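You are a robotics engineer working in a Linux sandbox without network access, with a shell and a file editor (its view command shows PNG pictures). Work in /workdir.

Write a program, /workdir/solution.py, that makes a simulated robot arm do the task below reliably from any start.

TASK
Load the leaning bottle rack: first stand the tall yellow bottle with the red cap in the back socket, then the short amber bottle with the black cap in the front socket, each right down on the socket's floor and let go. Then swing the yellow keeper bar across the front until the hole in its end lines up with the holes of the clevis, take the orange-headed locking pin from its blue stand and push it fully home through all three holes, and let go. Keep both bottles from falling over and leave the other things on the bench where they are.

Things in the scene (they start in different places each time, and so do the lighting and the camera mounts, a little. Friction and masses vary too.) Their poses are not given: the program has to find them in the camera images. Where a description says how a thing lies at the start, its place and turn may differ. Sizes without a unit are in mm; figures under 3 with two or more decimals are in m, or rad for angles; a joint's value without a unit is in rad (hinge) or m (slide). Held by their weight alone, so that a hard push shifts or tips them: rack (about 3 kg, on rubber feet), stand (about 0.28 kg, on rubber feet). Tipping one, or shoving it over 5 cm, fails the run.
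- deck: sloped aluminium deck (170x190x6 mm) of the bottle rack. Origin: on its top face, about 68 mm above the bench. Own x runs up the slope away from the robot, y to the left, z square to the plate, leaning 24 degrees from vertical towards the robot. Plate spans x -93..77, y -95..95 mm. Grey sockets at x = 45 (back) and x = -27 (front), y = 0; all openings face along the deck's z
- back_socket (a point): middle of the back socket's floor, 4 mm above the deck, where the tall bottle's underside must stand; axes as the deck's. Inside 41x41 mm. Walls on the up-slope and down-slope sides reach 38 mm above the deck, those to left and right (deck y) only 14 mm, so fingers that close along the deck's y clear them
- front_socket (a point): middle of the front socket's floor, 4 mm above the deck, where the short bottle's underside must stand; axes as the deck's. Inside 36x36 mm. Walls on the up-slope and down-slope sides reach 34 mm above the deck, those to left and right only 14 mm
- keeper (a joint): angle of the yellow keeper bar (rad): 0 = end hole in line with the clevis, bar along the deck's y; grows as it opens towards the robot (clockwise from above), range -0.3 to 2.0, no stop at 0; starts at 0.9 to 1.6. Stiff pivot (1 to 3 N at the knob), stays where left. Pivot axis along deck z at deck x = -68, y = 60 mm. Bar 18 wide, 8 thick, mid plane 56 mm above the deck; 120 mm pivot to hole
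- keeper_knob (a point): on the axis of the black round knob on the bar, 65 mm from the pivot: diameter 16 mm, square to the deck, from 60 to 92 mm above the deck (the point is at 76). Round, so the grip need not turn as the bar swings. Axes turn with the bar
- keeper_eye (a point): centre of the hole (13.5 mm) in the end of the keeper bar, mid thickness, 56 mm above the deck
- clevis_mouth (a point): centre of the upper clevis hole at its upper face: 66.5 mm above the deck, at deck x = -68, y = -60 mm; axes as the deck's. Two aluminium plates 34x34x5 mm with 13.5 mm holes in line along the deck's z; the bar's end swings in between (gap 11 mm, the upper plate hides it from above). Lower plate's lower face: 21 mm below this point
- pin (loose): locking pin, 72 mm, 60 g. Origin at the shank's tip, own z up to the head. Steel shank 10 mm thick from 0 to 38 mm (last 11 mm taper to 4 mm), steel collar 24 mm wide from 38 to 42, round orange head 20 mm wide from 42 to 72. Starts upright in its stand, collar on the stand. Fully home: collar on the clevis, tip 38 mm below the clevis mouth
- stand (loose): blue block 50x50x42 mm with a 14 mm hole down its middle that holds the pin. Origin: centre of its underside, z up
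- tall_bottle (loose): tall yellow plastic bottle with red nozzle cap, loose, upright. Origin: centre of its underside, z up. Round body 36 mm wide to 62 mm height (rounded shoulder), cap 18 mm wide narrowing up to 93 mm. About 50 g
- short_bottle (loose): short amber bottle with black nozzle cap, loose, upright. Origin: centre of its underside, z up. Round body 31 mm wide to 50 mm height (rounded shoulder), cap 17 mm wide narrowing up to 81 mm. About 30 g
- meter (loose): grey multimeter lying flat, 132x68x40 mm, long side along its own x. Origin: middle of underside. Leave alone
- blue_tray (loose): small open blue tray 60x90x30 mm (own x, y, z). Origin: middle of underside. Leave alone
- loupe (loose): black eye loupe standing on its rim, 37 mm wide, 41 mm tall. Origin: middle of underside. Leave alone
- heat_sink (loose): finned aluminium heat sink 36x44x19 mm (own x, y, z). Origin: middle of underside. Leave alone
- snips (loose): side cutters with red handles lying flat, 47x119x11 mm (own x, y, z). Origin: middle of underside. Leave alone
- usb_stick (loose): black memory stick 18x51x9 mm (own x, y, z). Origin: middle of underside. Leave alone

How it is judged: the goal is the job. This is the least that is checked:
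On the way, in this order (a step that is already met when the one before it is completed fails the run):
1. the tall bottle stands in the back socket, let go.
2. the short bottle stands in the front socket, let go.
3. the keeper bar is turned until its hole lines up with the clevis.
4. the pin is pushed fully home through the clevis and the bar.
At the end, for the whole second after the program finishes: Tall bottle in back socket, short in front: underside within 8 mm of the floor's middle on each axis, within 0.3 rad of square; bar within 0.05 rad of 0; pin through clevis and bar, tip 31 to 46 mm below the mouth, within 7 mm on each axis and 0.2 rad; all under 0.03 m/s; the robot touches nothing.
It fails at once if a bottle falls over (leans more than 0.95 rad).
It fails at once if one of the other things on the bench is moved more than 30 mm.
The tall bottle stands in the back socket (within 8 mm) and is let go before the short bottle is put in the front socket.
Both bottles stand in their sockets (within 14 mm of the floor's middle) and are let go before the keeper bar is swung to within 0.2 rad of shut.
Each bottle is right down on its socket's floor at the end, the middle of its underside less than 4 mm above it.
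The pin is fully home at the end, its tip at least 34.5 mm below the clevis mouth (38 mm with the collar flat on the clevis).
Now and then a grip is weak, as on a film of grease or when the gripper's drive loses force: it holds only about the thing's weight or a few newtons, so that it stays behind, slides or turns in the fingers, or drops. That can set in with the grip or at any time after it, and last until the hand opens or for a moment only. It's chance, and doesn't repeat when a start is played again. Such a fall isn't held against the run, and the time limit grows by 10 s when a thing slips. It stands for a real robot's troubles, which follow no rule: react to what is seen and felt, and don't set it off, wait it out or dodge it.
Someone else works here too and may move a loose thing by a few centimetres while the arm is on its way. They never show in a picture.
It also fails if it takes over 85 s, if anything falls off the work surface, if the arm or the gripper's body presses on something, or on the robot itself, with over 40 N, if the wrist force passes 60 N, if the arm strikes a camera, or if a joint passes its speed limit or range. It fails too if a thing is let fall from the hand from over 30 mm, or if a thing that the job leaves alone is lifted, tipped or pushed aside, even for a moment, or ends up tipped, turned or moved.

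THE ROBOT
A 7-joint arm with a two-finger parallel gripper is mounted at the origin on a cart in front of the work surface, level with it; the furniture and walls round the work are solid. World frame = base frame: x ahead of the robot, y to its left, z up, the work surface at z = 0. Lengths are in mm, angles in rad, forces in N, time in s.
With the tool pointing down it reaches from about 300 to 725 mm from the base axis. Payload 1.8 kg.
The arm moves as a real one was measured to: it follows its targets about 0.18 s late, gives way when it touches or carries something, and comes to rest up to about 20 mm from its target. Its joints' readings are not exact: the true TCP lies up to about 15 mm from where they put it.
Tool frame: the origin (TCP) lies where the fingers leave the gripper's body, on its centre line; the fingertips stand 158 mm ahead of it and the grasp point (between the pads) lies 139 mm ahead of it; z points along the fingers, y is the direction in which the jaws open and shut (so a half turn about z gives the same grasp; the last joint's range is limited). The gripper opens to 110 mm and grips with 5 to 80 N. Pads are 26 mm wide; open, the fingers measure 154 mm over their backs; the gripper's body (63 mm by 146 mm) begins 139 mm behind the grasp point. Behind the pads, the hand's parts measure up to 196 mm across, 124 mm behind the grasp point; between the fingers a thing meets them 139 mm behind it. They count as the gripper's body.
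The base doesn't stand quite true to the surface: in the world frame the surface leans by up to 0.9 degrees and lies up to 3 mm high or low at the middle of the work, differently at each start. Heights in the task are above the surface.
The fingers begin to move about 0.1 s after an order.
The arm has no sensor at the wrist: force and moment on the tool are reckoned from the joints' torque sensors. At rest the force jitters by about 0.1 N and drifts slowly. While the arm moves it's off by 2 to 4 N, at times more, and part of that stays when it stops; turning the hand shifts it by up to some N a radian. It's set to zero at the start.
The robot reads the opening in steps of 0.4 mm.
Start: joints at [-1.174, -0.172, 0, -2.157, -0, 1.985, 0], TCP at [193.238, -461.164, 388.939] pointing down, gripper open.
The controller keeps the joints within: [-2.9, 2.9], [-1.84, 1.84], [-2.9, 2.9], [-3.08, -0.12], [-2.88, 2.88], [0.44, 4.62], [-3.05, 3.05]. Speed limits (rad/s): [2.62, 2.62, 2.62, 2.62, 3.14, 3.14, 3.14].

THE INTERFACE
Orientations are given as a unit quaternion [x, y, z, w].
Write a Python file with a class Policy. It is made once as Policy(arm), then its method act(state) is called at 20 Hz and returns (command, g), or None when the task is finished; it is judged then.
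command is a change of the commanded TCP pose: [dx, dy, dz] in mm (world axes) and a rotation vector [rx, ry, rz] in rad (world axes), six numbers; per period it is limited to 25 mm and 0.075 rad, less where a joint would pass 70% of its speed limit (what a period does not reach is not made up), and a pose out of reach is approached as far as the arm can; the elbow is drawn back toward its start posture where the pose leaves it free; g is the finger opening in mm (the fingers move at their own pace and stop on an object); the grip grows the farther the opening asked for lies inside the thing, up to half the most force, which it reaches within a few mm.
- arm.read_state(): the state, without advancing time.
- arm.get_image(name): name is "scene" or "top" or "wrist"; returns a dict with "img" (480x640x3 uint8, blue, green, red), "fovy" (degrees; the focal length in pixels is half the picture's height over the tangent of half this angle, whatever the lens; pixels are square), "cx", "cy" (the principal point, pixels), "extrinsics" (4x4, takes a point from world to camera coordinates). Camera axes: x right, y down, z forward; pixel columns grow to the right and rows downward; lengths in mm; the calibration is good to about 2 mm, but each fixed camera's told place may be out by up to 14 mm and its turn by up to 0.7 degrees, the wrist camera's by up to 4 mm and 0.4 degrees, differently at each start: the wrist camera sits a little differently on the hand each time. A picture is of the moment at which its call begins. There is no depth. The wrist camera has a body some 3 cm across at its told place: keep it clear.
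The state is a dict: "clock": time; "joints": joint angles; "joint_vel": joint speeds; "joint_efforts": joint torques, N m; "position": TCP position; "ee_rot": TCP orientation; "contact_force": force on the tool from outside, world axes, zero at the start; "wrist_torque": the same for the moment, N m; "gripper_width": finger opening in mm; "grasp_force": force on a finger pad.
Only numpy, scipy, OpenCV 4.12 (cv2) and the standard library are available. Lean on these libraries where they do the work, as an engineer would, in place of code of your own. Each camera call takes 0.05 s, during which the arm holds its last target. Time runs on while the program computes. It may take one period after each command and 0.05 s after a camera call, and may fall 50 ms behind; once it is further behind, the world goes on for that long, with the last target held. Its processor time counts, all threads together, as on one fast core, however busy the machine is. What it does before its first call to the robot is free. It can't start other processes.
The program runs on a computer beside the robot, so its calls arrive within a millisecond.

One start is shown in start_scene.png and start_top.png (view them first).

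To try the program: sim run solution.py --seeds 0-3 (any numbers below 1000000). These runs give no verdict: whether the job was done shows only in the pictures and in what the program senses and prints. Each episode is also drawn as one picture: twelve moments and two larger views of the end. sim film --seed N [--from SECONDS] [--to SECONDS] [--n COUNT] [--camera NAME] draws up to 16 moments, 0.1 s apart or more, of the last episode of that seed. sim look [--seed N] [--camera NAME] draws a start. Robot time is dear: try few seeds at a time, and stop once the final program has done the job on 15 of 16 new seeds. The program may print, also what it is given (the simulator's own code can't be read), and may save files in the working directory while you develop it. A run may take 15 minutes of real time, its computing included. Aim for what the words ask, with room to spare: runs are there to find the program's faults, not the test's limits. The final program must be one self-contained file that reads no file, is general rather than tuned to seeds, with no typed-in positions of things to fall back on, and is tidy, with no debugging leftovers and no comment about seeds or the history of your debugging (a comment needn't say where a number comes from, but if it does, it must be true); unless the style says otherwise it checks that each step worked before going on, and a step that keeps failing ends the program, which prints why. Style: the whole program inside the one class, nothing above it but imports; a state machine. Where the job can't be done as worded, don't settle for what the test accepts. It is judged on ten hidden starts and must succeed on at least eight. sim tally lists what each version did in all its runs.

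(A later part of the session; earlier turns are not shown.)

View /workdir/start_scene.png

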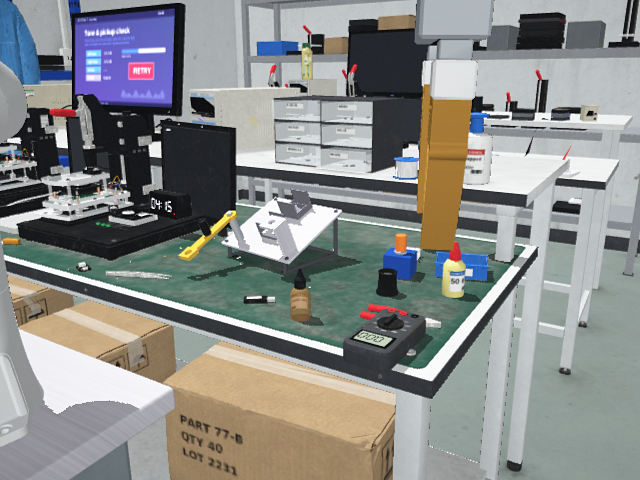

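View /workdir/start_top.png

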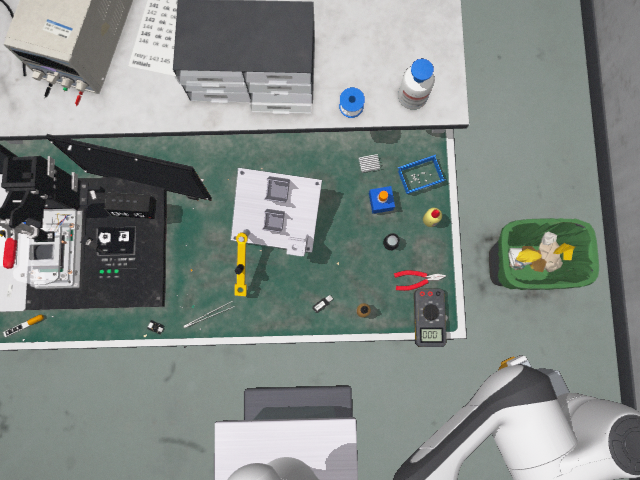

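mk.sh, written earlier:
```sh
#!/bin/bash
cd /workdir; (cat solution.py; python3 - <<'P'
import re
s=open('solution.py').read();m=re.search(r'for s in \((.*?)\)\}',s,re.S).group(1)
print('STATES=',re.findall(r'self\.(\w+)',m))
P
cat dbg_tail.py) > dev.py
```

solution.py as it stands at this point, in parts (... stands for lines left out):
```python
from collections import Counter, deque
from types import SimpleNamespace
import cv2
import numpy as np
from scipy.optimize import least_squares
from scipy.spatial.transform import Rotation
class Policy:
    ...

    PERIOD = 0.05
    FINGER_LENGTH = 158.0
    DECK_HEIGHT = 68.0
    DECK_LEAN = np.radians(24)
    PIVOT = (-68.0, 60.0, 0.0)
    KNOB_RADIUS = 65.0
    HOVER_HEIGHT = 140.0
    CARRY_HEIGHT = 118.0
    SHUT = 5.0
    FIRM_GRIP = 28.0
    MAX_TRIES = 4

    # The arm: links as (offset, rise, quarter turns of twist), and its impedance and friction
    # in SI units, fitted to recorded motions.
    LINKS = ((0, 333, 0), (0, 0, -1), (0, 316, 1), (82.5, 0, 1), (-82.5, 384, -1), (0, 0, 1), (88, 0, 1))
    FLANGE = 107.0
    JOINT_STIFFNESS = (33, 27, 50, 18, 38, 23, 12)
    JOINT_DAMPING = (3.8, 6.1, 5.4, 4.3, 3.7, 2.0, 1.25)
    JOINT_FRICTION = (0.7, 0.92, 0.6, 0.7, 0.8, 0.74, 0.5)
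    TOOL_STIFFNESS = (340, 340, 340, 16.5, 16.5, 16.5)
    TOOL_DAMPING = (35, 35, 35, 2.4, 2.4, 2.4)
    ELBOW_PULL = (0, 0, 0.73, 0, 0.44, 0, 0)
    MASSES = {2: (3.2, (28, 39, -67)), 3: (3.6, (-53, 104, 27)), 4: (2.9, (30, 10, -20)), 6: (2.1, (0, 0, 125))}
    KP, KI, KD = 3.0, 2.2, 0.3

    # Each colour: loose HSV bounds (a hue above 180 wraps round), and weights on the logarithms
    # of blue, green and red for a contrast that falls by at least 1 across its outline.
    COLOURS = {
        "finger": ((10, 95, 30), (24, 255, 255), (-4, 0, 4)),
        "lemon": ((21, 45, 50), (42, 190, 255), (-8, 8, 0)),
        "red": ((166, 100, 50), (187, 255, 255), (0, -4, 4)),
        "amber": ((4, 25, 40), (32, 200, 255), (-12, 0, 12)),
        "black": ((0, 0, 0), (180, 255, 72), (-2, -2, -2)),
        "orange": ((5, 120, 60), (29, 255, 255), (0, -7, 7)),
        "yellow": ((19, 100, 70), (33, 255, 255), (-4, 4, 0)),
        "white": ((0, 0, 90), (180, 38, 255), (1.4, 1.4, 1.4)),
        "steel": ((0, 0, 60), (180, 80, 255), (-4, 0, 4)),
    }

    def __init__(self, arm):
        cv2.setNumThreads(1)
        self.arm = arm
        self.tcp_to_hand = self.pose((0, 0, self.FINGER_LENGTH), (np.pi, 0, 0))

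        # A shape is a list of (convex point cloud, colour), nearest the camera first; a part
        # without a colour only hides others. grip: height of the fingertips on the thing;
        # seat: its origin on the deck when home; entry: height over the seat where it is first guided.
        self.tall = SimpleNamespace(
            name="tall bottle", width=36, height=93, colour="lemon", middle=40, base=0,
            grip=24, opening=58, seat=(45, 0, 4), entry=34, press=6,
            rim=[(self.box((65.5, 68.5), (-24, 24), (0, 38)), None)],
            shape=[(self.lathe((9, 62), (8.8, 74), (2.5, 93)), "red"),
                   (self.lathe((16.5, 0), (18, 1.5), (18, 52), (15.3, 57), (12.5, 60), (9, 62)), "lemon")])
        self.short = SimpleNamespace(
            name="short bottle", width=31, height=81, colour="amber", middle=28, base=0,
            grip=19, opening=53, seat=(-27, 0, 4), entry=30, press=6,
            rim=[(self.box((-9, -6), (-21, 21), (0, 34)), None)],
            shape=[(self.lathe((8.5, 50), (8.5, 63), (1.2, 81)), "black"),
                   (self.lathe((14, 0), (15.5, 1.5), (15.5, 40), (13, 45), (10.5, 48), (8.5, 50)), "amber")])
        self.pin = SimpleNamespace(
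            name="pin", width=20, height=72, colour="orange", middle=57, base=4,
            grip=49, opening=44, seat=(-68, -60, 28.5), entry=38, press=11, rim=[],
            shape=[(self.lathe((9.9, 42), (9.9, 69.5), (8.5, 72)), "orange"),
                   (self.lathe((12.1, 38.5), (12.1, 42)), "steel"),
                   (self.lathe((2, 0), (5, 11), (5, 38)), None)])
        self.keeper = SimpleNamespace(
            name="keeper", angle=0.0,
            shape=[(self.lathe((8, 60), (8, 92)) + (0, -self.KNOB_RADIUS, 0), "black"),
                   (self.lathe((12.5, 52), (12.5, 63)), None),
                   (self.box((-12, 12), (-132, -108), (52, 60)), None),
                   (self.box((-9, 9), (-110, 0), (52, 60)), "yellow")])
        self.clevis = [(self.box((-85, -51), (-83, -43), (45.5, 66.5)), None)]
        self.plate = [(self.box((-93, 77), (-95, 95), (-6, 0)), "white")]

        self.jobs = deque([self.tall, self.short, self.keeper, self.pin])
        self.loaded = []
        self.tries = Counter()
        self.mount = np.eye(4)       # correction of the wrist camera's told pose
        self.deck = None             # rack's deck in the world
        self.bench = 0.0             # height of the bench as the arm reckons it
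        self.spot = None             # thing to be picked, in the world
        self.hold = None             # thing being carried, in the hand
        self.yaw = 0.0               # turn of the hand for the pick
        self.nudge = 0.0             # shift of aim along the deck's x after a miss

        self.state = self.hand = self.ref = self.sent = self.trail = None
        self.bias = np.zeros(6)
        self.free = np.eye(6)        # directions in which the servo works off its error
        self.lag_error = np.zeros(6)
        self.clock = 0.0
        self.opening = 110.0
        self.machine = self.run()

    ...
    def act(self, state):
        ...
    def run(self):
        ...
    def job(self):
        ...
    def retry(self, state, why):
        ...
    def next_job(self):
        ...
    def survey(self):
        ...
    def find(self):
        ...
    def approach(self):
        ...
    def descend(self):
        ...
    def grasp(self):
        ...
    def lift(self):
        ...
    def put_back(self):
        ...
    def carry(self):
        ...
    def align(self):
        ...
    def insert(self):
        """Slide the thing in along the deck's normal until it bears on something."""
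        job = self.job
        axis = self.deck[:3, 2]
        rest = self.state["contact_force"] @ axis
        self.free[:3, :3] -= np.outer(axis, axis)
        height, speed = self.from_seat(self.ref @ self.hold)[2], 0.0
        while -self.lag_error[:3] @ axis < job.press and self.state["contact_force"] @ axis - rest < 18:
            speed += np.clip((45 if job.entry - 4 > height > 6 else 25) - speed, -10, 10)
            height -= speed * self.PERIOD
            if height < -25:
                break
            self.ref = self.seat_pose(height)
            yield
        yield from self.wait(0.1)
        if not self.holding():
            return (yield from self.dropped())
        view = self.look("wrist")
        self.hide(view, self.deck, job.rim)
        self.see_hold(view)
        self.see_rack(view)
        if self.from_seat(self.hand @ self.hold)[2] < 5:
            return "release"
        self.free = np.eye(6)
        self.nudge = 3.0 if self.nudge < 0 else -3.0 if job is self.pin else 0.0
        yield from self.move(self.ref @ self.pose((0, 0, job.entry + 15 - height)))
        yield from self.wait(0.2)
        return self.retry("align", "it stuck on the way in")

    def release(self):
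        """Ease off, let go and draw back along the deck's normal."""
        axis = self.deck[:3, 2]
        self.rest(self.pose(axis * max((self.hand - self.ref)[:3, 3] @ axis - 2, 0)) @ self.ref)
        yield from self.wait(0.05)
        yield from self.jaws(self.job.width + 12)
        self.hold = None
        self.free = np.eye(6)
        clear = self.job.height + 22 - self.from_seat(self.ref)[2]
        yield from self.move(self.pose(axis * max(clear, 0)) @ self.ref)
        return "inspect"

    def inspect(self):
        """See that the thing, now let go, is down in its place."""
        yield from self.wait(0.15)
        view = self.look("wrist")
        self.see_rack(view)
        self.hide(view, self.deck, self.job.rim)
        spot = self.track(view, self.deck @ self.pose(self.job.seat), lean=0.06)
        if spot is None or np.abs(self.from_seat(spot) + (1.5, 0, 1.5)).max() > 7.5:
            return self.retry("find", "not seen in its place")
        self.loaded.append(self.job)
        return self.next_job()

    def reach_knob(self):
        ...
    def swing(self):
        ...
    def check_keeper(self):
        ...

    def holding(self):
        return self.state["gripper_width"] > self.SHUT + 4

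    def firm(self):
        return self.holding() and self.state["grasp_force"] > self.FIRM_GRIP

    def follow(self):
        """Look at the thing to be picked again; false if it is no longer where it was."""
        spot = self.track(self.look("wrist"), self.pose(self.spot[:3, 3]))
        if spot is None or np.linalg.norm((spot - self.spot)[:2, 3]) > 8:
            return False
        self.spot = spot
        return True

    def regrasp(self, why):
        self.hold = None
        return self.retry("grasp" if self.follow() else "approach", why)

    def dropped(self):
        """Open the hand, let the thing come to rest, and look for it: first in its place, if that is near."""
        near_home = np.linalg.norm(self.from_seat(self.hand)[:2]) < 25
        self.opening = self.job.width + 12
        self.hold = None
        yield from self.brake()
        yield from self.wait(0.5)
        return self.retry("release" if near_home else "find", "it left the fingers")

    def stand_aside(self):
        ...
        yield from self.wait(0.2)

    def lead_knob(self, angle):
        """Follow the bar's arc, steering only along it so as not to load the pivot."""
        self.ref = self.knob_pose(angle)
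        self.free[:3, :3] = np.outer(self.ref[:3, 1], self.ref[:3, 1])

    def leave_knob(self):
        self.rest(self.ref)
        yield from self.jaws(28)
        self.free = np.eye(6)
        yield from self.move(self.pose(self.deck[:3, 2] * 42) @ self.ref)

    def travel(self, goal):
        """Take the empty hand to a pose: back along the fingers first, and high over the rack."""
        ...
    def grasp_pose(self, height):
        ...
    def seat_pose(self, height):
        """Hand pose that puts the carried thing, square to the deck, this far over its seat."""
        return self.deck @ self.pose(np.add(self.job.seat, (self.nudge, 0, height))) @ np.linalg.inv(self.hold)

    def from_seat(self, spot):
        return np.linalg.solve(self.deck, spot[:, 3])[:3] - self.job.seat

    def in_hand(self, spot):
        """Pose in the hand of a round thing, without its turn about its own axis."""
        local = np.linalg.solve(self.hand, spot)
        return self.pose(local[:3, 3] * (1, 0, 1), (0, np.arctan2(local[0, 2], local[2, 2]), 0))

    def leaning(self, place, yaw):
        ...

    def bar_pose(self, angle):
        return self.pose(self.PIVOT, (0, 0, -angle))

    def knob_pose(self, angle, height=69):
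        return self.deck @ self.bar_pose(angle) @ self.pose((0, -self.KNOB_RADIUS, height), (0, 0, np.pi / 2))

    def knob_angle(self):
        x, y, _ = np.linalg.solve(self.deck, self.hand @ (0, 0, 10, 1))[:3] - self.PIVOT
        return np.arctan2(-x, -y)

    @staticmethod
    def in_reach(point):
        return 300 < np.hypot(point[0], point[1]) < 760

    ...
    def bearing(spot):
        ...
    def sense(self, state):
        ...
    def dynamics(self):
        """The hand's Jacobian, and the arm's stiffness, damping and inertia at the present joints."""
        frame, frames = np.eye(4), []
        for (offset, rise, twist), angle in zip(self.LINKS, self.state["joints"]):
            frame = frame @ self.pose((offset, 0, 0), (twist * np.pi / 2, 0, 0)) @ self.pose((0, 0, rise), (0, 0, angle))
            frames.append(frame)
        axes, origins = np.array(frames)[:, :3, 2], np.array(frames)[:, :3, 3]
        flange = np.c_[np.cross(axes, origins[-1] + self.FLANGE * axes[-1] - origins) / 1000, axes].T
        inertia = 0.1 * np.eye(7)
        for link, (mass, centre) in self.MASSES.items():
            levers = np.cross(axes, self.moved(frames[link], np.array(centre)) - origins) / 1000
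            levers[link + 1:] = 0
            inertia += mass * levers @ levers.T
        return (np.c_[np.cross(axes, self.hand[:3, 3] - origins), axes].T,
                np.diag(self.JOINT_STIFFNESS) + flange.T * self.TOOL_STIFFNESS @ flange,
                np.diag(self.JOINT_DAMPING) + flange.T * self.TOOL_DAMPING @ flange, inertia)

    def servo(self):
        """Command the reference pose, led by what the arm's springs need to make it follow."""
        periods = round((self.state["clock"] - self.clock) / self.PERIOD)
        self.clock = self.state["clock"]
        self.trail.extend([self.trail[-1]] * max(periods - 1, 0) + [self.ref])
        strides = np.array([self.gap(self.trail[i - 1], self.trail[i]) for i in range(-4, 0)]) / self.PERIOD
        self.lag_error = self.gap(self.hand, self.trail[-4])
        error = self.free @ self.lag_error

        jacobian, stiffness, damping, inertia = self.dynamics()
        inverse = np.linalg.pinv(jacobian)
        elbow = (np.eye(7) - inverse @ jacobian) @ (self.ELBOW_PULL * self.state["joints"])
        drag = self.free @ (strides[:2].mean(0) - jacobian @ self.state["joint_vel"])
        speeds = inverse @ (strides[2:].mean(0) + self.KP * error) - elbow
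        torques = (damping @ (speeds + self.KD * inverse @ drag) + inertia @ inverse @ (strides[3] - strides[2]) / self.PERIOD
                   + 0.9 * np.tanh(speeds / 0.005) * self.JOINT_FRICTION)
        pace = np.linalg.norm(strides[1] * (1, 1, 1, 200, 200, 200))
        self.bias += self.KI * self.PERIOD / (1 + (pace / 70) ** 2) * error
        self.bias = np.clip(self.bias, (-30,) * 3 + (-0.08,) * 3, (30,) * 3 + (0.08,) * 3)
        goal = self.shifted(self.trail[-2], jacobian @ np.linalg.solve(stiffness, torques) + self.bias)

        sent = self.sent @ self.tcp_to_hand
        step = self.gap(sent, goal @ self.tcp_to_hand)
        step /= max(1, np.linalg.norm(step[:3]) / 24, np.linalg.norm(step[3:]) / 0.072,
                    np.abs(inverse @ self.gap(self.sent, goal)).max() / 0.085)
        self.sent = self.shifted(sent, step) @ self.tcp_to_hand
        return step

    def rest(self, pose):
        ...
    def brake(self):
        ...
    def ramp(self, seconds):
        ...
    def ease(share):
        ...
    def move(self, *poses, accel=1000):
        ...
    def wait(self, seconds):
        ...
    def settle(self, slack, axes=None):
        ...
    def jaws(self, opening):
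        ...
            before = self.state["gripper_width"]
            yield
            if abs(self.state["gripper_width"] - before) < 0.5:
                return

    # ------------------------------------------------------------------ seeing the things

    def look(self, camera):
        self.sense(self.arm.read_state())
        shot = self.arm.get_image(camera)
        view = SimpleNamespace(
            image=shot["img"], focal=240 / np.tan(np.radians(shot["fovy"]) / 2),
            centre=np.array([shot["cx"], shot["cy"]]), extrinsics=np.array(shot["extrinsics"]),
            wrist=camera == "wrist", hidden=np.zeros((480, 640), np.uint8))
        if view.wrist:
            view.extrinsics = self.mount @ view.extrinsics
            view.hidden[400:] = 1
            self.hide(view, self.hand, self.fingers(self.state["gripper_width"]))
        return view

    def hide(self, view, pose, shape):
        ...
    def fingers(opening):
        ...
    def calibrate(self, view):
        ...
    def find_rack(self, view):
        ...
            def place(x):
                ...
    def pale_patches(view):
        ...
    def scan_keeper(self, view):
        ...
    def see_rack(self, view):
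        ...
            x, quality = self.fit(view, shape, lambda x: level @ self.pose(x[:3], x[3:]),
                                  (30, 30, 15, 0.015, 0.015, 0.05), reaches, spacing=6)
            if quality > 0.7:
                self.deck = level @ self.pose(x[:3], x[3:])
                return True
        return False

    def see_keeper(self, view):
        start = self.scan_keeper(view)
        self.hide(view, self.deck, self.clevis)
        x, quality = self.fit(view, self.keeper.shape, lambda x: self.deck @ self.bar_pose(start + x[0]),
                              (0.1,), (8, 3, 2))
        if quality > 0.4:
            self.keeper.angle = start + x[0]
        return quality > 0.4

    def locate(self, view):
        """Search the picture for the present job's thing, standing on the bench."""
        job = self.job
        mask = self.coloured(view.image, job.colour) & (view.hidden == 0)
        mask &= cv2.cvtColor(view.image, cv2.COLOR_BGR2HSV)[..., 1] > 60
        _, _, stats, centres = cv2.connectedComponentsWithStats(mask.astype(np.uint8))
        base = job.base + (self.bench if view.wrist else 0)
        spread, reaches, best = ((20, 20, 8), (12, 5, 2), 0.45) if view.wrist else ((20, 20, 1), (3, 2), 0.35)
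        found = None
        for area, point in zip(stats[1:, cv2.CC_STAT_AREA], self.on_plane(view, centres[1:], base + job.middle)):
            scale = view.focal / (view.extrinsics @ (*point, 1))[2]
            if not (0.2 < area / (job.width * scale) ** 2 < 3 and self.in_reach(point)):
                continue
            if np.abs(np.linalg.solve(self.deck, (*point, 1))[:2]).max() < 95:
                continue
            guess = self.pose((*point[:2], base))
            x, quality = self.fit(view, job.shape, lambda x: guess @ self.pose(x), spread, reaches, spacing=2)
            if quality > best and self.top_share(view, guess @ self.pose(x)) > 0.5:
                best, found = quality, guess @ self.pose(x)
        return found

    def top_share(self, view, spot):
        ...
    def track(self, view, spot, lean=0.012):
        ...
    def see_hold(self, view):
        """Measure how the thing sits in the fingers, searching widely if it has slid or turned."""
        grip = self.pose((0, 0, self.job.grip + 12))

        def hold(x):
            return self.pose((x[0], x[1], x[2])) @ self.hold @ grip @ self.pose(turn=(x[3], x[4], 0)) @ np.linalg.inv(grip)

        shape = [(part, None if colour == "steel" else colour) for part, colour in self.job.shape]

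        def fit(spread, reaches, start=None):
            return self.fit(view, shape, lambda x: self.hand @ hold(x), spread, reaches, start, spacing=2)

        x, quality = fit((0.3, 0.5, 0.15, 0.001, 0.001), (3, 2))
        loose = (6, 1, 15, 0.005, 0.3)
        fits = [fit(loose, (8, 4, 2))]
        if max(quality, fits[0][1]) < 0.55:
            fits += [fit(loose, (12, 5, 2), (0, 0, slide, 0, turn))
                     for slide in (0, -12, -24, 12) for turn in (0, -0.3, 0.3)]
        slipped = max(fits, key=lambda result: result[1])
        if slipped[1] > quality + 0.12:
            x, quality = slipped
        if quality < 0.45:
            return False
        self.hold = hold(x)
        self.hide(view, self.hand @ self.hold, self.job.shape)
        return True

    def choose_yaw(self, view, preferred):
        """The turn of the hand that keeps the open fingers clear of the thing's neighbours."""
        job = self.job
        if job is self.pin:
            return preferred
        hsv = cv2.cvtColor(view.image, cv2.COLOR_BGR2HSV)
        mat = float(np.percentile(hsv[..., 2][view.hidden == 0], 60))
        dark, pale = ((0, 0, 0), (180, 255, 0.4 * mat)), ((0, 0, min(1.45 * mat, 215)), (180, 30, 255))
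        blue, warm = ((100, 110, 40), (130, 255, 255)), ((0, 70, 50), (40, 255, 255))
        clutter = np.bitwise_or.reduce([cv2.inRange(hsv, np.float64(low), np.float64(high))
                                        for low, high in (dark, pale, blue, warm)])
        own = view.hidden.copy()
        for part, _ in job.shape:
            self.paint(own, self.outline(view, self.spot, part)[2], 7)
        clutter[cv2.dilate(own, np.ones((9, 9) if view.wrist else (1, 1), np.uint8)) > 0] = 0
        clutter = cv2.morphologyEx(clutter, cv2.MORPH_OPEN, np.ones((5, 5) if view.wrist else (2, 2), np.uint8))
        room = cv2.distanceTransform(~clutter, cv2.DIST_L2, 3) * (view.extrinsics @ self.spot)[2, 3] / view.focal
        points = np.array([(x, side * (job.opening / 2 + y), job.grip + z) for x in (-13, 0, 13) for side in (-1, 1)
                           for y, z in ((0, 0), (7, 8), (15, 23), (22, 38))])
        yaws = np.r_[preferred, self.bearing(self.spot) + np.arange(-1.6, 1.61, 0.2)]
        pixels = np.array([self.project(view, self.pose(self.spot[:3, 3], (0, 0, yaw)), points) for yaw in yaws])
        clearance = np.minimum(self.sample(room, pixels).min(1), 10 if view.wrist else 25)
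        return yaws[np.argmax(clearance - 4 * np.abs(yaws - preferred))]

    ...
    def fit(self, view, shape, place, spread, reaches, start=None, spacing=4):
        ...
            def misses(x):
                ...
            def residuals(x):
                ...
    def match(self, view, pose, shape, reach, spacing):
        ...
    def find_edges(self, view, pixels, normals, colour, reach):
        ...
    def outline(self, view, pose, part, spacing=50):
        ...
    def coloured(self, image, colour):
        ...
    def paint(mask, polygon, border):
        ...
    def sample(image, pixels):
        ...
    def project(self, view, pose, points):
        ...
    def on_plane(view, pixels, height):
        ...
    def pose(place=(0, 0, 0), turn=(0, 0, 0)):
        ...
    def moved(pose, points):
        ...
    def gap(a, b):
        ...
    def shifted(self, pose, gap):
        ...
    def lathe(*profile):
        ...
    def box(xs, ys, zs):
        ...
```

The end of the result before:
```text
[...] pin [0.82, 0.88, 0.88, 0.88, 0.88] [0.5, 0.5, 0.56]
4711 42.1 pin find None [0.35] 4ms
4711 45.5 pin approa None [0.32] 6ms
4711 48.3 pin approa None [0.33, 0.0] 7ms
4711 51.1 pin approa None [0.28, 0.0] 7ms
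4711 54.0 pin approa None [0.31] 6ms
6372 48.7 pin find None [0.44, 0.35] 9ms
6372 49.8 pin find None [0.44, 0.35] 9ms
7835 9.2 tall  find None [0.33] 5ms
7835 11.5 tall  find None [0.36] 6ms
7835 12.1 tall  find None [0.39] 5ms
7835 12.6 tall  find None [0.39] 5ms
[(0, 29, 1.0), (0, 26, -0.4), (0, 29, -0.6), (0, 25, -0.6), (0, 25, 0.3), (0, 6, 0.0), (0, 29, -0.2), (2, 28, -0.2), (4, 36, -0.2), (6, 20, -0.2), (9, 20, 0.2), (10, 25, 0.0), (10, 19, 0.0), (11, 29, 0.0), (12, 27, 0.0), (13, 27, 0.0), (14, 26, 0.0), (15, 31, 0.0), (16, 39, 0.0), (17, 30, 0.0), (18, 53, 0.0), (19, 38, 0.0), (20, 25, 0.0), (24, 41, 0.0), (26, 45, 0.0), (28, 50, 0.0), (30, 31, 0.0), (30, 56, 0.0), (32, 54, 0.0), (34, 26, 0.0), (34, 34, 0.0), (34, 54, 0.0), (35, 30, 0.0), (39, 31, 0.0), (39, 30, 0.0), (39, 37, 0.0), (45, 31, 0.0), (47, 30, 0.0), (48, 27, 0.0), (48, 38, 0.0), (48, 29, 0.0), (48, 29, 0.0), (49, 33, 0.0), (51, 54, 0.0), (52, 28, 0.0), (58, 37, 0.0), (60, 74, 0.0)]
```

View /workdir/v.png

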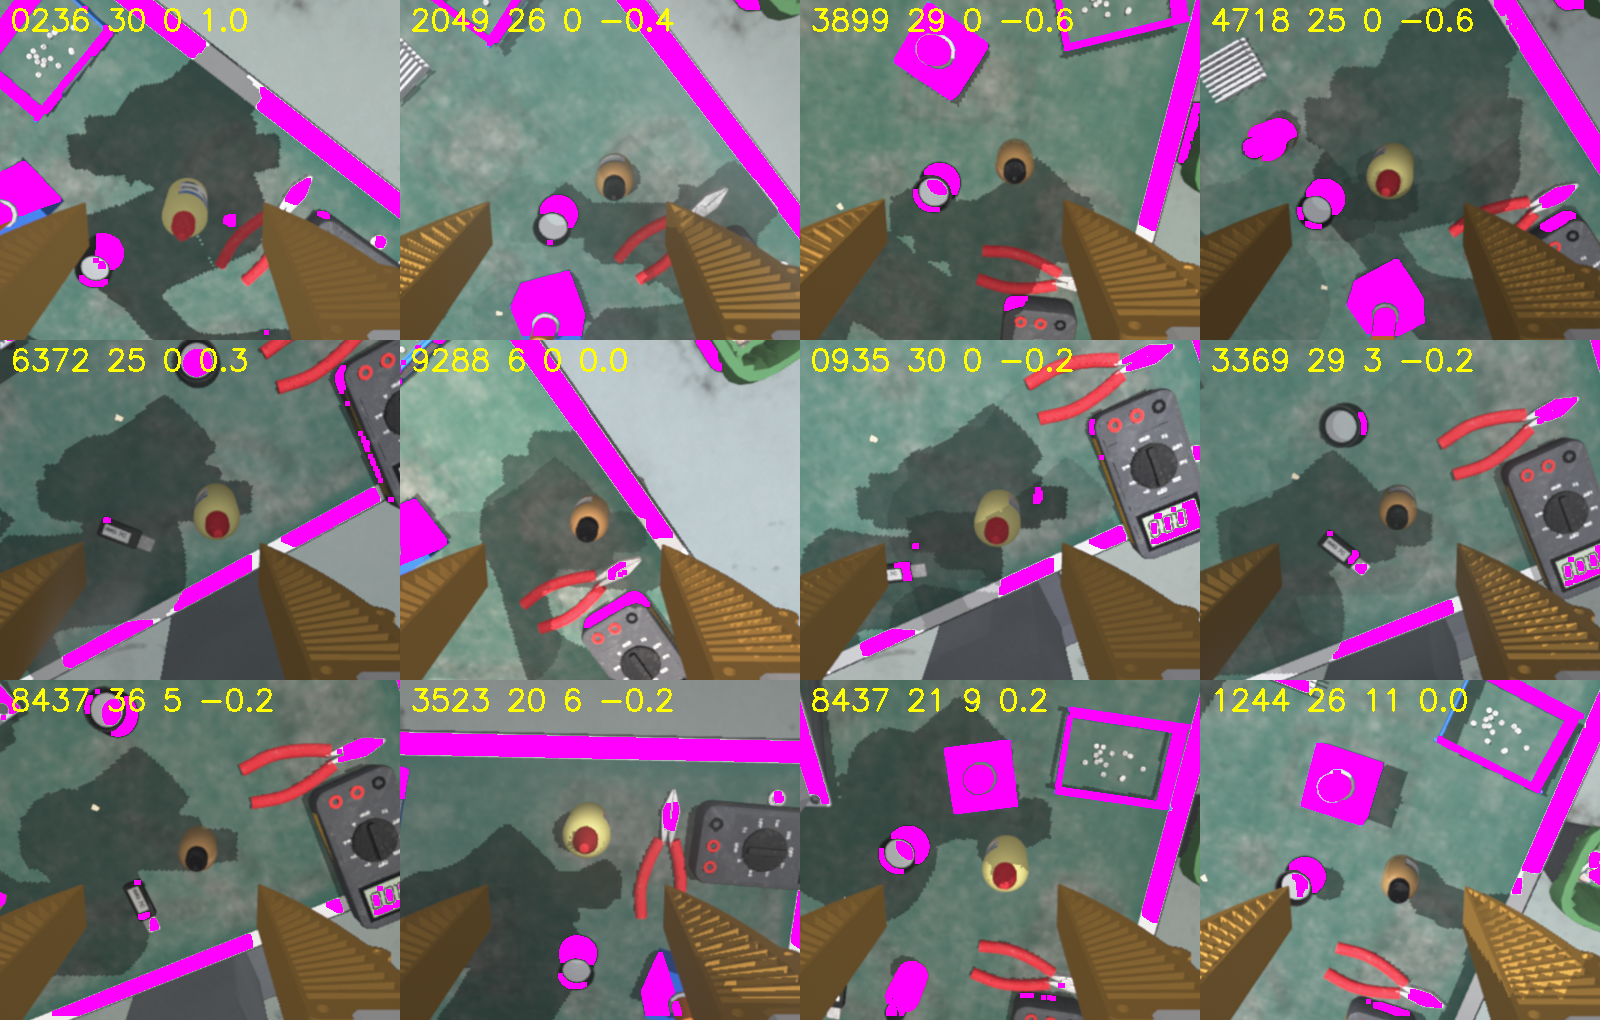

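```bash
cd /workdir; python3 - <<'E'
s=open('solution.py').read()
def rep(a,b):
    global s
    assert a in s,a
    s=s.replace(a,b)
rep("np.ones((5, 5) if view.wrist else (2, 2), np.uint8)","np.ones((7, 7) if view.wrist else (2, 2), np.uint8)")
rep("0.4 * mat","0.42 * mat")
rep("(180, 255, 72)","(180, 255, 80)")
rep("self.pose(x)) > 0.5:","self.pose(x)) > 0.35:")
s=s.replace("self.job.width + 12","self.job.width + 16")
rep("MAX_TRIES = 4","MAX_TRIES = 5")
rep('''        self.nudge = 3.0 if self.nudge < 0 else -3.0 if job is self.pin else 0.0
''','''        if job is self.pin:
            self.nudge = -self.nudge or -3.0
''')
rep("# shift of aim along the deck's x after a miss","# after a miss, the pin is aimed down and up the slope in turn")
rep('''    # The arm: links as (offset, rise, quarter turns of twist), and its impedance and friction
    # in SI units, fitted to recorded motions.
''','''    # The arm: links as (offset, rise, quarter turns of twist); rough masses and their centres by link;
    # stiffness, damping and friction in SI units, fitted to recorded motions.
''')
m="    MASSES = {2: (3.2, (28, 39, -67)), 3: (3.6, (-53, 104, 27)), 4: (2.9, (30, 10, -20)), 6: (2.1, (0, 0, 125))}\n"
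rep(m,"");rep("    FLANGE = 107.0\n","    FLANGE = 107.0\n"+m)
rep('''    HOVER_HEIGHT = 140.0
    CARRY_HEIGHT = 118.0
    SHUT = 5.0
    FIRM_GRIP = 28.0
''','''    HOVER_HEIGHT = 140.0         # of the fingertips, when looking for a thing
    CARRY_HEIGHT = 118.0         # of a carried thing's underside
    SHUT = 5.0                   # opening ordered for a full grip
    FIRM_GRIP = 28.0             # pad force below which a grip counts as weak
''')
rep("    KP, KI, KD = 3.0, 2.2, 0.3\n","    KP, KI, KD = 3.0, 2.2, 0.3   # servo gains\n")
rep('''        # without a colour only hides others. grip: height of the fingertips on the thing;
        # seat: its origin on the deck when home; entry: height over the seat where it is first guided.
''','''        # without a colour only hides others. middle: height of the thing's coloured patch; base: height of
        # its origin over the bench; grip: height of the fingertips on it; seat: its origin on the deck when
        # home; entry: height over the seat at which it enters; press: how far the reference is driven on
        # past a stop; rim: what hides it from the camera when it is home.
''')
rep('''        self.keeper = SimpleNamespace(''','''        self.keeper = SimpleNamespace(''')
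rep('''    def follow(self):''','''    def follow(self):''')
rep('''        self.free = np.eye(6)        # directions in which the servo works off its error
        self.lag_error = np.zeros(6)
''','''        self.free = np.eye(6)        # directions in which the servo works off its error
        self.lag_error = np.zeros(6)  # from the hand to where it should be by now
''')
rep('''        self.state = self.hand = self.ref = self.sent = self.trail = None
        self.bias = np.zeros(6)
''','''        self.state = self.hand = None
        self.ref = self.trail = None  # pose wanted of the hand, and its last few values
        self.sent = None             # pose commanded so far
        self.bias = np.zeros(6)      # the servo's integral term
''')
rep('''            frame = frame @ self.pose((offset, 0, 0), (twist * np.pi / 2, 0, 0)) @ self.pose((0, 0, rise), (0, 0, angle))
''','''            frame = frame @ self.pose((offset, 0, 0), (twist * np.pi / 2, 0, 0))
            frame = frame @ self.pose((0, 0, rise), (0, 0, angle))
''')
rep('''        torques = (damping @ (speeds + self.KD * inverse @ drag) + inertia @ inverse @ (strides[3] - strides[2]) / self.PERIOD
''','''        torques = (damping @ (speeds + self.KD * inverse @ drag)
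                   + inertia @ inverse @ (strides[3] - strides[2]) / self.PERIOD
''')
rep('''        sent = self.sent @ self.tcp_to_hand
        step =''','''        # Stay inside the controller's limits, so that the commanded pose remains known.
        sent = self.sent @ self.tcp_to_hand
        step =''')
rep('''        grip = self.pose((0, 0, self.job.grip + 12))

        def hold(x):
            return self.pose((x[0], x[1], x[2])) @ self.hold @ grip @ self.pose(turn=(x[3], x[4], 0)) @ np.linalg.inv(grip)

        shape = [(part, None if colour == "steel" else colour) for part, colour in self.job.shape]
''','''        pads = self.pose((0, 0, self.job.grip + 12))
        # Steel shows against the blue stand, but not against the rack.
        shape = [(part, None if colour == "steel" else colour) for part, colour in self.job.shape]

        def hold(x):
            return self.pose(x[:3]) @ self.hold @ pads @ self.pose(turn=(x[3], x[4], 0)) @ np.linalg.inv(pads)
''')
rep('''        if spot is None or np.abs(self.from_seat(spot) + (1.5, 0, 1.5)).max() > 7.5:''','''        if spot is None or np.abs(self.from_seat(spot)).max() > 8 or self.from_seat(spot)[2] > 5:''')
rep('''        if self.pin:''','') if False else None
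rep('''        if job is self.pin:
            return preferred
''','''        if job is self.pin:  # its head stands above everything near it
            return preferred
''')
rep('''    def regrasp(self, why):
''','''    def regrasp(self, why):
        """With the fingers open round the thing, name the state from which to grip it afresh."""
''')
rep('''    def leave_knob(self):
''','''    def leave_knob(self):
        """Open the fingers and draw back clear of the knob."""
''')
rep('''    def see_keeper(self, view):
''','''    def see_keeper(self, view):
        """Measure the bar's angle on the outlines of the bar and its knob."""
''')
rep('''    def look(self, camera):
''','''    def look(self, camera):
        """Take a picture; in the wrist's, the fingers are masked out."""
''')
rep('''    def in_hand(self''','''    def in_hand(self''')
rep('''    def knob_angle(self):
''','''    def knob_angle(self):
        """The bar's angle, from where the fingers hold its knob."""
''')
open('solution.py','w').write(s)
E
awk 'length>120{print FILENAME": "FNR}' solution.py; sed -n 1,400p solution.py; python3 off1.py; ./mk.sh;  (cat dev.py; echo "INJ=[('tall bottle','align',20,6,3),('pin','carry',24,2,1.2)]"; cat inj_tail.py) > inj.py; sim run inj.py --seeds 5,19 | grep -v drawn; for t in 4711 6372; do sed 's/array//g' d/r$t.txt | cut -c1-150 | grep -A22 "pin carry"; done
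```

```text
from collections import Counter, deque
from types import SimpleNamespace

import cv2
import numpy as np
from scipy.optimize import least_squares
from scipy.spatial.transform import Rotation


class Policy:
    """Loads the leaning rack with two bottles, shuts its keeper bar and pins it.

    A state machine: each state is a generator that yields once per control period and
    returns the name of the next state. Things are found roughly by the top camera, then
    exactly by fitting the outlines of their known shapes to the wrist camera's picture.

    Poses are 4x4 matrices, in mm and rad. The "hand" frame lies midway between the
    fingertips, with z back along the fingers, y along the jaws and x towards the camera.
    """

    PERIOD = 0.05
    FINGER_LENGTH = 158.0
    DECK_HEIGHT = 68.0
    DECK_LEAN = np.radians(24)
    PIVOT = (-68.0, 60.0, 0.0)
    KNOB_RADIUS = 65.0
    HOVER_HEIGHT = 140.0         # of the fingertips, when looking for a thing
    CARRY_HEIGHT = 118.0         # of a carried thing's underside
    SHUT = 5.0                   # opening ordered for a full grip
    FIRM_GRIP = 28.0             # pad force below which a grip counts as weak
    MAX_TRIES = 5

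    # The arm: links as (offset, rise, quarter turns of twist); rough masses and their centres by link;
    # stiffness, damping and friction in SI units, fitted to recorded motions.
    LINKS = ((0, 333, 0), (0, 0, -1), (0, 316, 1), (82.5, 0, 1), (-82.5, 384, -1), (0, 0, 1), (88, 0, 1))
    FLANGE = 107.0
    MASSES = {2: (3.2, (28, 39, -67)), 3: (3.6, (-53, 104, 27)), 4: (2.9, (30, 10, -20)), 6: (2.1, (0, 0, 125))}
    JOINT_STIFFNESS = (33, 27, 50, 18, 38, 23, 12)
    JOINT_DAMPING = (3.8, 6.1, 5.4, 4.3, 3.7, 2.0, 1.25)
    JOINT_FRICTION = (0.7, 0.92, 0.6, 0.7, 0.8, 0.74, 0.5)
    TOOL_STIFFNESS = (340, 340, 340, 16.5, 16.5, 16.5)
    TOOL_DAMPING = (35, 35, 35, 2.4, 2.4, 2.4)
    ELBOW_PULL = (0, 0, 0.73, 0, 0.44, 0, 0)
    KP, KI, KD = 3.0, 2.2, 0.3   # servo gains

    # Each colour: loose HSV bounds (a hue above 180 wraps round), and weights on the logarithms
    # of blue, green and red for a contrast that falls by at least 1 across its outline.
    COLOURS = {
        "finger": ((10, 95, 30), (24, 255, 255), (-4, 0, 4)),
        "lemon": ((21, 45, 50), (42, 190, 255), (-8, 8, 0)),
        "red": ((166, 100, 50), (187, 255, 255), (0, -4, 4)),
        "amber": ((4, 25, 40), (32, 200, 255), (-12, 0, 12)),
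        "black": ((0, 0, 0), (180, 255, 80), (-2, -2, -2)),
        "orange": ((5, 120, 60), (29, 255, 255), (0, -7, 7)),
        "yellow": ((19, 100, 70), (33, 255, 255), (-4, 4, 0)),
        "white": ((0, 0, 90), (180, 38, 255), (1.4, 1.4, 1.4)),
        "steel": ((0, 0, 60), (180, 80, 255), (-4, 0, 4)),
    }

    def __init__(self, arm):
        cv2.setNumThreads(1)
        self.arm = arm
        self.tcp_to_hand = self.pose((0, 0, self.FINGER_LENGTH), (np.pi, 0, 0))

        # A shape is a list of (convex point cloud, colour), nearest the camera first; a part
        # without a colour only hides others. middle: height of the thing's coloured patch; base: height of
        # its origin over the bench; grip: height of the fingertips on it; seat: its origin on the deck when
        # home; entry: height over the seat at which it enters; press: how far the reference is driven on
        # past a stop; rim: what hides it from the camera when it is home.
        self.tall = SimpleNamespace(
            name="tall bottle", width=36, height=93, colour="lemon", middle=40, base=0,
            grip=24, opening=58, seat=(45, 0, 4), entry=34, press=6,
            rim=[(self.box((65.5, 68.5), (-24, 24), (0, 38)), None)],
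            shape=[(self.lathe((9, 62), (8.8, 74), (2.5, 93)), "red"),
                   (self.lathe((16.5, 0), (18, 1.5), (18, 52), (15.3, 57), (12.5, 60), (9, 62)), "lemon")])
        self.short = SimpleNamespace(
            name="short bottle", width=31, height=81, colour="amber", middle=28, base=0,
            grip=19, opening=53, seat=(-27, 0, 4), entry=30, press=6,
            rim=[(self.box((-9, -6), (-21, 21), (0, 34)), None)],
            shape=[(self.lathe((8.5, 50), (8.5, 63), (1.2, 81)), "black"),
                   (self.lathe((14, 0), (15.5, 1.5), (15.5, 40), (13, 45), (10.5, 48), (8.5, 50)), "amber")])
        self.pin = SimpleNamespace(
            name="pin", width=20, height=72, colour="orange", middle=57, base=4,
            grip=49, opening=44, seat=(-68, -60, 28.5), entry=38, press=11, rim=[],
            shape=[(self.lathe((9.9, 42), (9.9, 69.5), (8.5, 72)), "orange"),
                   (self.lathe((12.1, 38.5), (12.1, 42)), "steel"),
                   (self.lathe((2, 0), (5, 11), (5, 38)), None)])
        self.keeper = SimpleNamespace(
            name="keeper", angle=0.0,
            shape=[(self.lathe((8, 60), (8, 92)) + (0, -self.KNOB_RADIUS, 0), "black"),
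                   (self.lathe((12.5, 52), (12.5, 63)), None),
                   (self.box((-12, 12), (-132, -108), (52, 60)), None),
                   (self.box((-9, 9), (-110, 0), (52, 60)), "yellow")])
        self.clevis = [(self.box((-85, -51), (-83, -43), (45.5, 66.5)), None)]
        self.plate = [(self.box((-93, 77), (-95, 95), (-6, 0)), "white")]

        self.jobs = deque([self.tall, self.short, self.keeper, self.pin])
        self.loaded = []
        self.tries = Counter()
        self.mount = np.eye(4)       # correction of the wrist camera's told pose
        self.deck = None             # rack's deck in the world
        self.bench = 0.0             # height of the bench as the arm reckons it
        self.spot = None             # thing to be picked, in the world
        self.hold = None             # thing being carried, in the hand
        self.yaw = 0.0               # turn of the hand for the pick
        self.nudge = 0.0             # after a miss, the pin is aimed down and up the slope in turn

        self.state = self.hand = None
        self.ref = self.trail = None  # pose wanted of the hand, and its last few values
        self.sent = None             # pose commanded so far
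        self.bias = np.zeros(6)      # the servo's integral term
        self.free = np.eye(6)        # directions in which the servo works off its error
        self.lag_error = np.zeros(6)  # from the hand to where it should be by now
        self.clock = 0.0
        self.opening = 110.0
        self.machine = self.run()

    # ------------------------------------------------------------------ state machine

    def act(self, state):
        self.sense(state)
        if self.ref is None:
            self.sent = self.hand
            self.rest(self.hand)
        try:
            next(self.machine)
        except StopIteration:
            return None
        return self.servo(), self.opening

    def run(self):
        states = {s.__name__: s for s in (
            self.survey, self.find, self.approach, self.descend, self.grasp, self.lift, self.put_back,
            self.carry, self.align, self.insert, self.release, self.inspect,
            self.reach_knob, self.swing, self.check_keeper)}
        name = "survey"
        while name in states:
            self.free = np.eye(6)
            name = yield from states[name]()
        print("Rack loaded and locked." if name == "done" else "Stopped with the job unfinished.")

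    @property
    def job(self):
        return self.jobs[0]

    def retry(self, state, why):
        """Name the state to go on with after a failed step, unless it has failed too often."""
        self.tries[self.job.name, why] += 1
        if self.tries[self.job.name, why] >= self.MAX_TRIES:
            print(f"Giving up on the {self.job.name}: {why}, {self.MAX_TRIES} times.")
            return "failed"
        print(f"{self.clock:.1f} s, {self.job.name}: {why}; trying again.")
        return state

    def next_job(self):
        self.jobs.popleft()
        if not self.jobs:
            return "done"
        return "reach_knob" if self.job is self.keeper else "find"

    def survey(self):
        """Calibrate the wrist camera on the fingers and find the rack from above."""
        yield
        if not self.calibrate(self.look("wrist")):
            return self.retry("survey", "the fingers are not clear in the wrist picture")
        if not self.find_rack(self.look("top")):
            return self.retry("survey", "the rack is not seen from above")
        return "find"

    def find(self):
        """Find the next thing from above and choose the way to turn the jaws."""
        yield
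        view = self.look("top")
        self.spot = self.locate(view)
        if self.spot is None:
            yield from self.stand_aside()
            return self.retry("find", "not seen from above")
        self.yaw = self.choose_yaw(view, self.bearing(self.spot))
        return "approach"

    def approach(self):
        """Hover over the thing and find it exactly."""
        self.opening = 100.0
        hover = self.pose((*self.spot[:2, 3], self.HOVER_HEIGHT), (0, 0, self.yaw))
        yield from self.travel(hover)
        yield from self.wait(0.2)
        view = self.look("wrist")
        spot = self.locate(view)
        if spot is None:
            yield from self.stand_aside()
            return self.retry("find", "not seen from the wrist")
        self.spot = spot
        self.yaw = self.choose_yaw(view, self.yaw)
        return "descend"

    def descend(self):
        """Lower the open fingers round the thing in stages, looking after each."""
        job = self.job
        self.opening = job.opening
        for height, slack in ((job.height + 10, 3.0), (job.grip + 20, 2.0), (job.grip, 2.0)):
            yield from self.move(self.grasp_pose(height))
            yield from self.settle(slack)
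            if not self.follow():
                return self.retry("approach", "it has been moved")
        return "grasp"

    def grasp(self):
        """Close the fingers and feel whether they grip firmly."""
        job = self.job
        yield from self.move(self.grasp_pose(job.grip))
        yield from self.settle(1.2)
        self.bench = self.spot[2, 3] - job.base
        self.hold = self.in_hand(self.spot)
        self.rest(self.ref)
        yield from self.jaws(job.width + 3)
        yield from self.jaws(self.SHUT)
        yield from self.wait(0.1)
        if self.firm():
            return "lift"
        yield from self.jaws(job.opening)
        return self.regrasp("the grip is weak")

    def lift(self):
        """Raise the thing a little, see that it comes along, and raise it clear of its neighbours."""
        low, slid = self.ref, self.hold[2, 3] - 4
        yield from self.move(self.pose((0, 0, 12)) @ low)
        yield from self.wait(0.2)
        if not (self.firm() and self.see_hold(self.look("wrist")) and self.hold[2, 3] > slid):
            return "put_back"
        for _ in self.move(self.pose((0, 0, self.CARRY_HEIGHT - self.job.base)) @ low, accel=800):
            if not self.firm():
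                return "put_back"
            yield
        return "carry"

    def put_back(self):
        """Lower a slipping thing to where it stood, to take a fresh grip."""
        job = self.job
        yield from self.brake()
        if not (self.holding() and self.see_hold(self.look("wrist"))):
            return (yield from self.dropped())
        down = self.pose(self.spot[:3, 3], (0, 0, self.yaw)) @ np.linalg.inv(self.hold)
        self.free[2, 2] = 0
        for _ in self.move(self.pose((0, 0, -1)) @ down, accel=400):
            if self.lag_error[2] < -6:
                break
            yield
        yield from self.wait(0.2)
        yield from self.jaws(job.opening)
        self.rest(self.hand)
        return self.regrasp("it slipped when lifted")

    def carry(self):
        """Take the thing to above its place on the rack."""
        for _ in self.move(self.seat_pose(100 - self.job.seat[2]), accel=800):
            if not self.holding():
                return (yield from self.dropped())
            yield
        yield from self.wait(0.2)
        return "align"

    def align(self):
        """Bring the thing over its opening, seeing it and the rack in the same pictures."""
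        job = self.job
        for height, slack in ((job.entry + 14, 2.0), (job.entry + 7, 1.0)):
            view = self.look("wrist")
            if not (self.holding() and self.see_hold(view)):
                return (yield from self.dropped())
            if not self.see_rack(view):
                return self.retry("align", "the rack is not clear in the wrist picture")
            yield from self.move(self.seat_pose(height))
            yield from self.settle(slack)
        return "insert"

    def insert(self):
        """Slide the thing in along the deck's normal until it bears on something."""
        job = self.job
        axis = self.deck[:3, 2]
        rest = self.state["contact_force"] @ axis
        self.free[:3, :3] -= np.outer(axis, axis)
        height, speed = self.from_seat(self.ref @ self.hold)[2], 0.0
        while -self.lag_error[:3] @ axis < job.press and self.state["contact_force"] @ axis - rest < 18:
            speed += np.clip((45 if job.entry - 4 > height > 6 else 25) - speed, -10, 10)
            height -= speed * self.PERIOD
            if height < -25:
                break
            self.ref = self.seat_pose(height)
            yield
        yield from self.wait(0.1)
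        if not self.holding():
            return (yield from self.dropped())
        view = self.look("wrist")
        self.hide(view, self.deck, job.rim)
        self.see_hold(view)
        self.see_rack(view)
        if self.from_seat(self.hand @ self.hold)[2] < 5:
            return "release"
        self.free = np.eye(6)
        if job is self.pin:
            self.nudge = -self.nudge or -3.0
        yield from self.move(self.ref @ self.pose((0, 0, job.entry + 15 - height)))
        yield from self.wait(0.2)
        return self.retry("align", "it stuck on the way in")

    def release(self):
        """Ease off, let go and draw back along the deck's normal."""
        axis = self.deck[:3, 2]
        self.rest(self.pose(axis * max((self.hand - self.ref)[:3, 3] @ axis - 2, 0)) @ self.ref)
        yield from self.wait(0.05)
        yield from self.jaws(self.job.width + 16)
        self.hold = None
        self.free = np.eye(6)
        clear = self.job.height + 22 - self.from_seat(self.ref)[2]
        yield from self.move(self.pose(axis * max(clear, 0)) @ self.ref)
        return "inspect"

    def inspect(self):
        """See that the thing, now let go, is down in its place."""
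        yield from self.wait(0.15)
        view = self.look("wrist")
        self.see_rack(view)
        self.hide(view, self.deck, self.job.rim)
        spot = self.track(view, self.deck @ self.pose(self.job.seat), lean=0.06)
        if spot is None or np.abs(self.from_seat(spot)).max() > 8 or self.from_seat(spot)[2] > 5:
            return self.retry("find", "not seen in its place")
        self.loaded.append(self.job)
        return self.next_job()

    def reach_knob(self):
        """Take hold of the keeper's knob with the jaws across the bar."""
        self.opening = 40.0
        yield from self.move(self.knob_pose(self.keeper.angle, 112))
        yield from self.wait(0.2)
        view = self.look("wrist")
        if not (self.see_rack(view) and self.see_keeper(view)):
            return self.retry("reach_knob", "the bar is not clear in the wrist picture")
        self.opening = 30.0
        yield from self.move(self.knob_pose(self.keeper.angle))
        yield from self.settle(1.5)
        self.free = np.zeros((6, 6))
        yield from self.jaws(14)
        if self.state["grasp_force"] < 0.5:
            yield from self.leave_knob()
            return self.retry("reach_knob", "the fingers missed the knob")
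        return "swing"

    def swing(self):
        """Lead the knob round its arc to nearly shut, look again, and creep the last bit."""
        start = self.keeper.angle
        side = np.sign(start)
        angle = side * min(abs(start), 0.04)
        for share in self.ramp(0.3 + 1.5 * abs(start - angle)):
            self.lead_knob(start + (angle - start) * share)
            yield
        yield from self.wait(0.15)
        self.keeper.angle, before = angle, self.knob_angle()
        self.see_rack(self.look("wrist"))
        angle += self.knob_angle() - before
        while side * self.knob_angle() > 0.012 and side * angle > -0.2:
            angle -= side * 0.1 * self.PERIOD
            self.lead_knob(angle)
            yield
        self.keeper.angle = 0.0
        yield from self.leave_knob()
        return "check_keeper"

    def check_keeper(self):
        """Look at the bar, now let go, from above."""
        self.opening = 50.0
        yield from self.wait(0.3)
        view = self.look("wrist")
        if not (self.see_rack(view) and self.see_keeper(view)):
            return self.retry("check_keeper", "the bar is not clear in the wrist picture")
        if abs(self.keeper.angle) > 0.022:
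            return self.retry("reach_knob", "its hole is not in line")
        return self.next_job()

    # ------------------------------------------------------------------ steps shared by states

    def holding(self):
        return self.state["gripper_width"] > self.SHUT + 4

    def firm(self):
        return self.holding() and self.state["grasp_force"] > self.FIRM_GRIP

    def follow(self):
        """Look at the thing to be picked again; false if it is no longer where it was."""
        spot = self.track(self.look("wrist"), self.pose(self.spot[:3, 3]))
        if spot is None or np.linalg.norm((spot - self.spot)[:2, 3]) > 8:
            return False
        self.spot = spot
        return True

    def regrasp(self, why):
        """With the fingers open round the thing, name the state from which to grip it afresh."""
        self.hold = None
        return self.retry("grasp" if self.follow() else "approach", why)

    def dropped(self):
        """Open the hand, let the thing come to rest, and look for it: first in its place, if that is near."""
cal [0.82, 0.84, 0.87, 0.88, 0.92] [0, 0, 0]
rack [0.78, 0.79, 0.82, 0.85, 0.85] [0.91, 0.91, 0.92]
sharetall bottle [1.0, 1.0, 1.0, 1.0, 1.0] [0, 0, 0]
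tall bottle [0.53, 0.61, 0.62, 0.62, 0.65] [0.25, 0.26, 0.3]
shareshort bottle [1.0, 1.0, 1.0, 1.0, 1.0] [0.33, 0.4, 0.41]
short bottle [0.73, 0.77, 0.78, 0.8, 0.8] [0.62, 0.64, 0.65]
sharepin [1.0, 1.0, 1.0, 1.0, 1.0] [0.5, 0.5, 0.56]
pin [0.82, 0.88, 0.88, 0.88, 0.88] [0.5, 0.5, 0.56]
seed 5: ran (59.21 s, 0.06 s of it while the program computed)
  peaks (forces smoothed over 0.04 s; joint_speed as a share of its limit): {'wrist_N': 20.49, 'joint_speed': 0.49}
  printed:
    tag 4711
       ~ 10.00 insert force 0.0 width 36.7
       ~ 10.10 insert force 40.0 width 32.9
       ~ 39.80 carry force 1.0 width 19.7
       ~ 39.90 carry force 40.0 width 14.7
    43.5 s, pin: it stuck on the way in; trying again.
    47.0 s, pin: it stuck on the way in; trying again.
    50.8 s, pin: it stuck on the way in; trying again.
    54.2 s, pin: it stuck on the way in; trying again.
    Rack loaded and locked.
seed 19: ran (61.6 s)
  peaks (forces smoothed over 0.04 s; joint_speed as a share of its limit): {'wrist_N': 15.36, 'joint_speed': 0.52}
  printed:
    tag 6372
       ~ 10.25 insert force 0.0 width 36.7
       ~ 10.35 insert force 40.0 width 32.5
       ~ 40.50 carry force 0.5 width 19.7
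       ~ 40.60 carry force 40.0 width 15.5
    44.6 s, pin: it stuck on the way in; trying again.
    48.5 s, pin: it stuck on the way in; trying again.
    53.1 s, pin: it stuck on the way in; trying again.
    56.5 s, pin: it stuck on the way in; trying again.
    Giving up on the pin: it stuck on the way in, 5 times.
    Stopped with the job unfinished.
2 run
38.50 > pin carry
40.35 > pin align
40.35   hold True [-11.4   0.1 -55.5] pitch9.3 q1.00 2 w14.7 f40.0
40.35   rack True [636.   38.8  70.4] q1.00 [-12.4   0.1  65.1]
40.95   hold True [-11.4   0.1 -55.5] pitch9.3 q1.00 2 w14.7 f40.0
40.95   rack True [635.9  41.8  71.6] q0.95 [-2.4 -2.9 52.5]
41.40 > pin insert
42.70   hold True [-18.7  -0.  -57.5] pitch14.2 q1.00 2 w15.1 f40.0
42.70   rack True [635.8  42.7  70.9] q0.96 [-1.  -0.5 10.3]
43.50 RETRY it stuck on the way in
43.50 > pin align
43.50   hold True [-12.9   0.1 -59.2] pitch9.2 q1.00 2 w14.7 f40.0
43.50   rack True [636.1  42.2  71.4] q0.97 [-10.6  -0.3  49.4]
43.90   hold True [-13.    0.2 -59.2] pitch9.2 q1.00 2 w14.7 f40.0
43.90   rack True [636.2  41.9  71.3] q0.94 [-3.2  1.5 51.4]
44.55 > pin insert
46.20   hold True [-18.6   0.1 -60.6] pitch13.1 q1.00 2 w15.1 f40.0
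46.20   rack True [635.5  42.7  70.7] q0.95 [-0.6 -1.3  7.1]
47.05 RETRY it stuck on the way in
47.05 > pin align
47.05   hold True [-12.3   0.3 -60.8] pitch8.0 q1.00 2 w14.7 f40.0
47.05   rack True [636.2  42.2  71.3] q0.97 [-17.9  -0.6  48.6]
47.90   hold True [-12.2   0.3 -60.8] pitch8.0 q1.00 2 w14.7 f40.0
39.20 > pin carry
41.10 > pin align
41.10   hold True [ -9.8   0.1 -55.2] pitch7.5 q0.94 2 w15.5 f40.0
41.10   rack True [675.5 -16.5  71.1] q1.00 [-11.1   2.   65.9]
41.70   hold True [ -9.8   0.  -55.2] pitch7.5 q1.00 2 w15.5 f40.0
41.70   rack True [676.2 -14.6  71.8] q0.94 [-2.7 -0.9 52.8]
42.20 > pin insert
43.80   hold True [-15.1  -0.1 -56. ] pitch11.3 q1.00 2 w15.5 f40.0
43.80   rack True [675.5 -14.   71.5] q0.93 [-0.  -0.6  9.6]
44.65 RETRY it stuck on the way in
44.65 > pin align
44.65   hold True [-11.    0.1 -56.7] pitch7.9 q1.00 2 w15.5 f40.0
44.65   rack True [675.5 -14.2  71.8] q0.93 [-9.3  0.3 50.2]
45.65   hold True [-11.1   0.2 -56.6] pitch7.9 q1.00 2 w15.5 f40.0
45.65   rack True [676.  -14.2  72.1] q0.94 [-5.5  0.5 50.4]
46.05 > pin insert
47.70   hold True [-15.3   0.  -55.5] pitch11.7 q0.94 2 w15.5 f40.0
47.70   rack True [675.7 -13.8  71.2] q0.86 [-0.4 -0.7 10.3]
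48.55 RETRY it stuck on the way in
48.55 > pin align
48.55   hold True [ -9.7   0.2 -57.2] pitch6.6 q1.00 2 w15.5 f40.0
48.55   rack True [675.6 -13.9  72. ] q0.94 [-11.2   0.8  52.7]
49.15   hold True [ -9.6   0.2 -57.2] pitch6.6 q1.00 2 w15.5 f40.0
```

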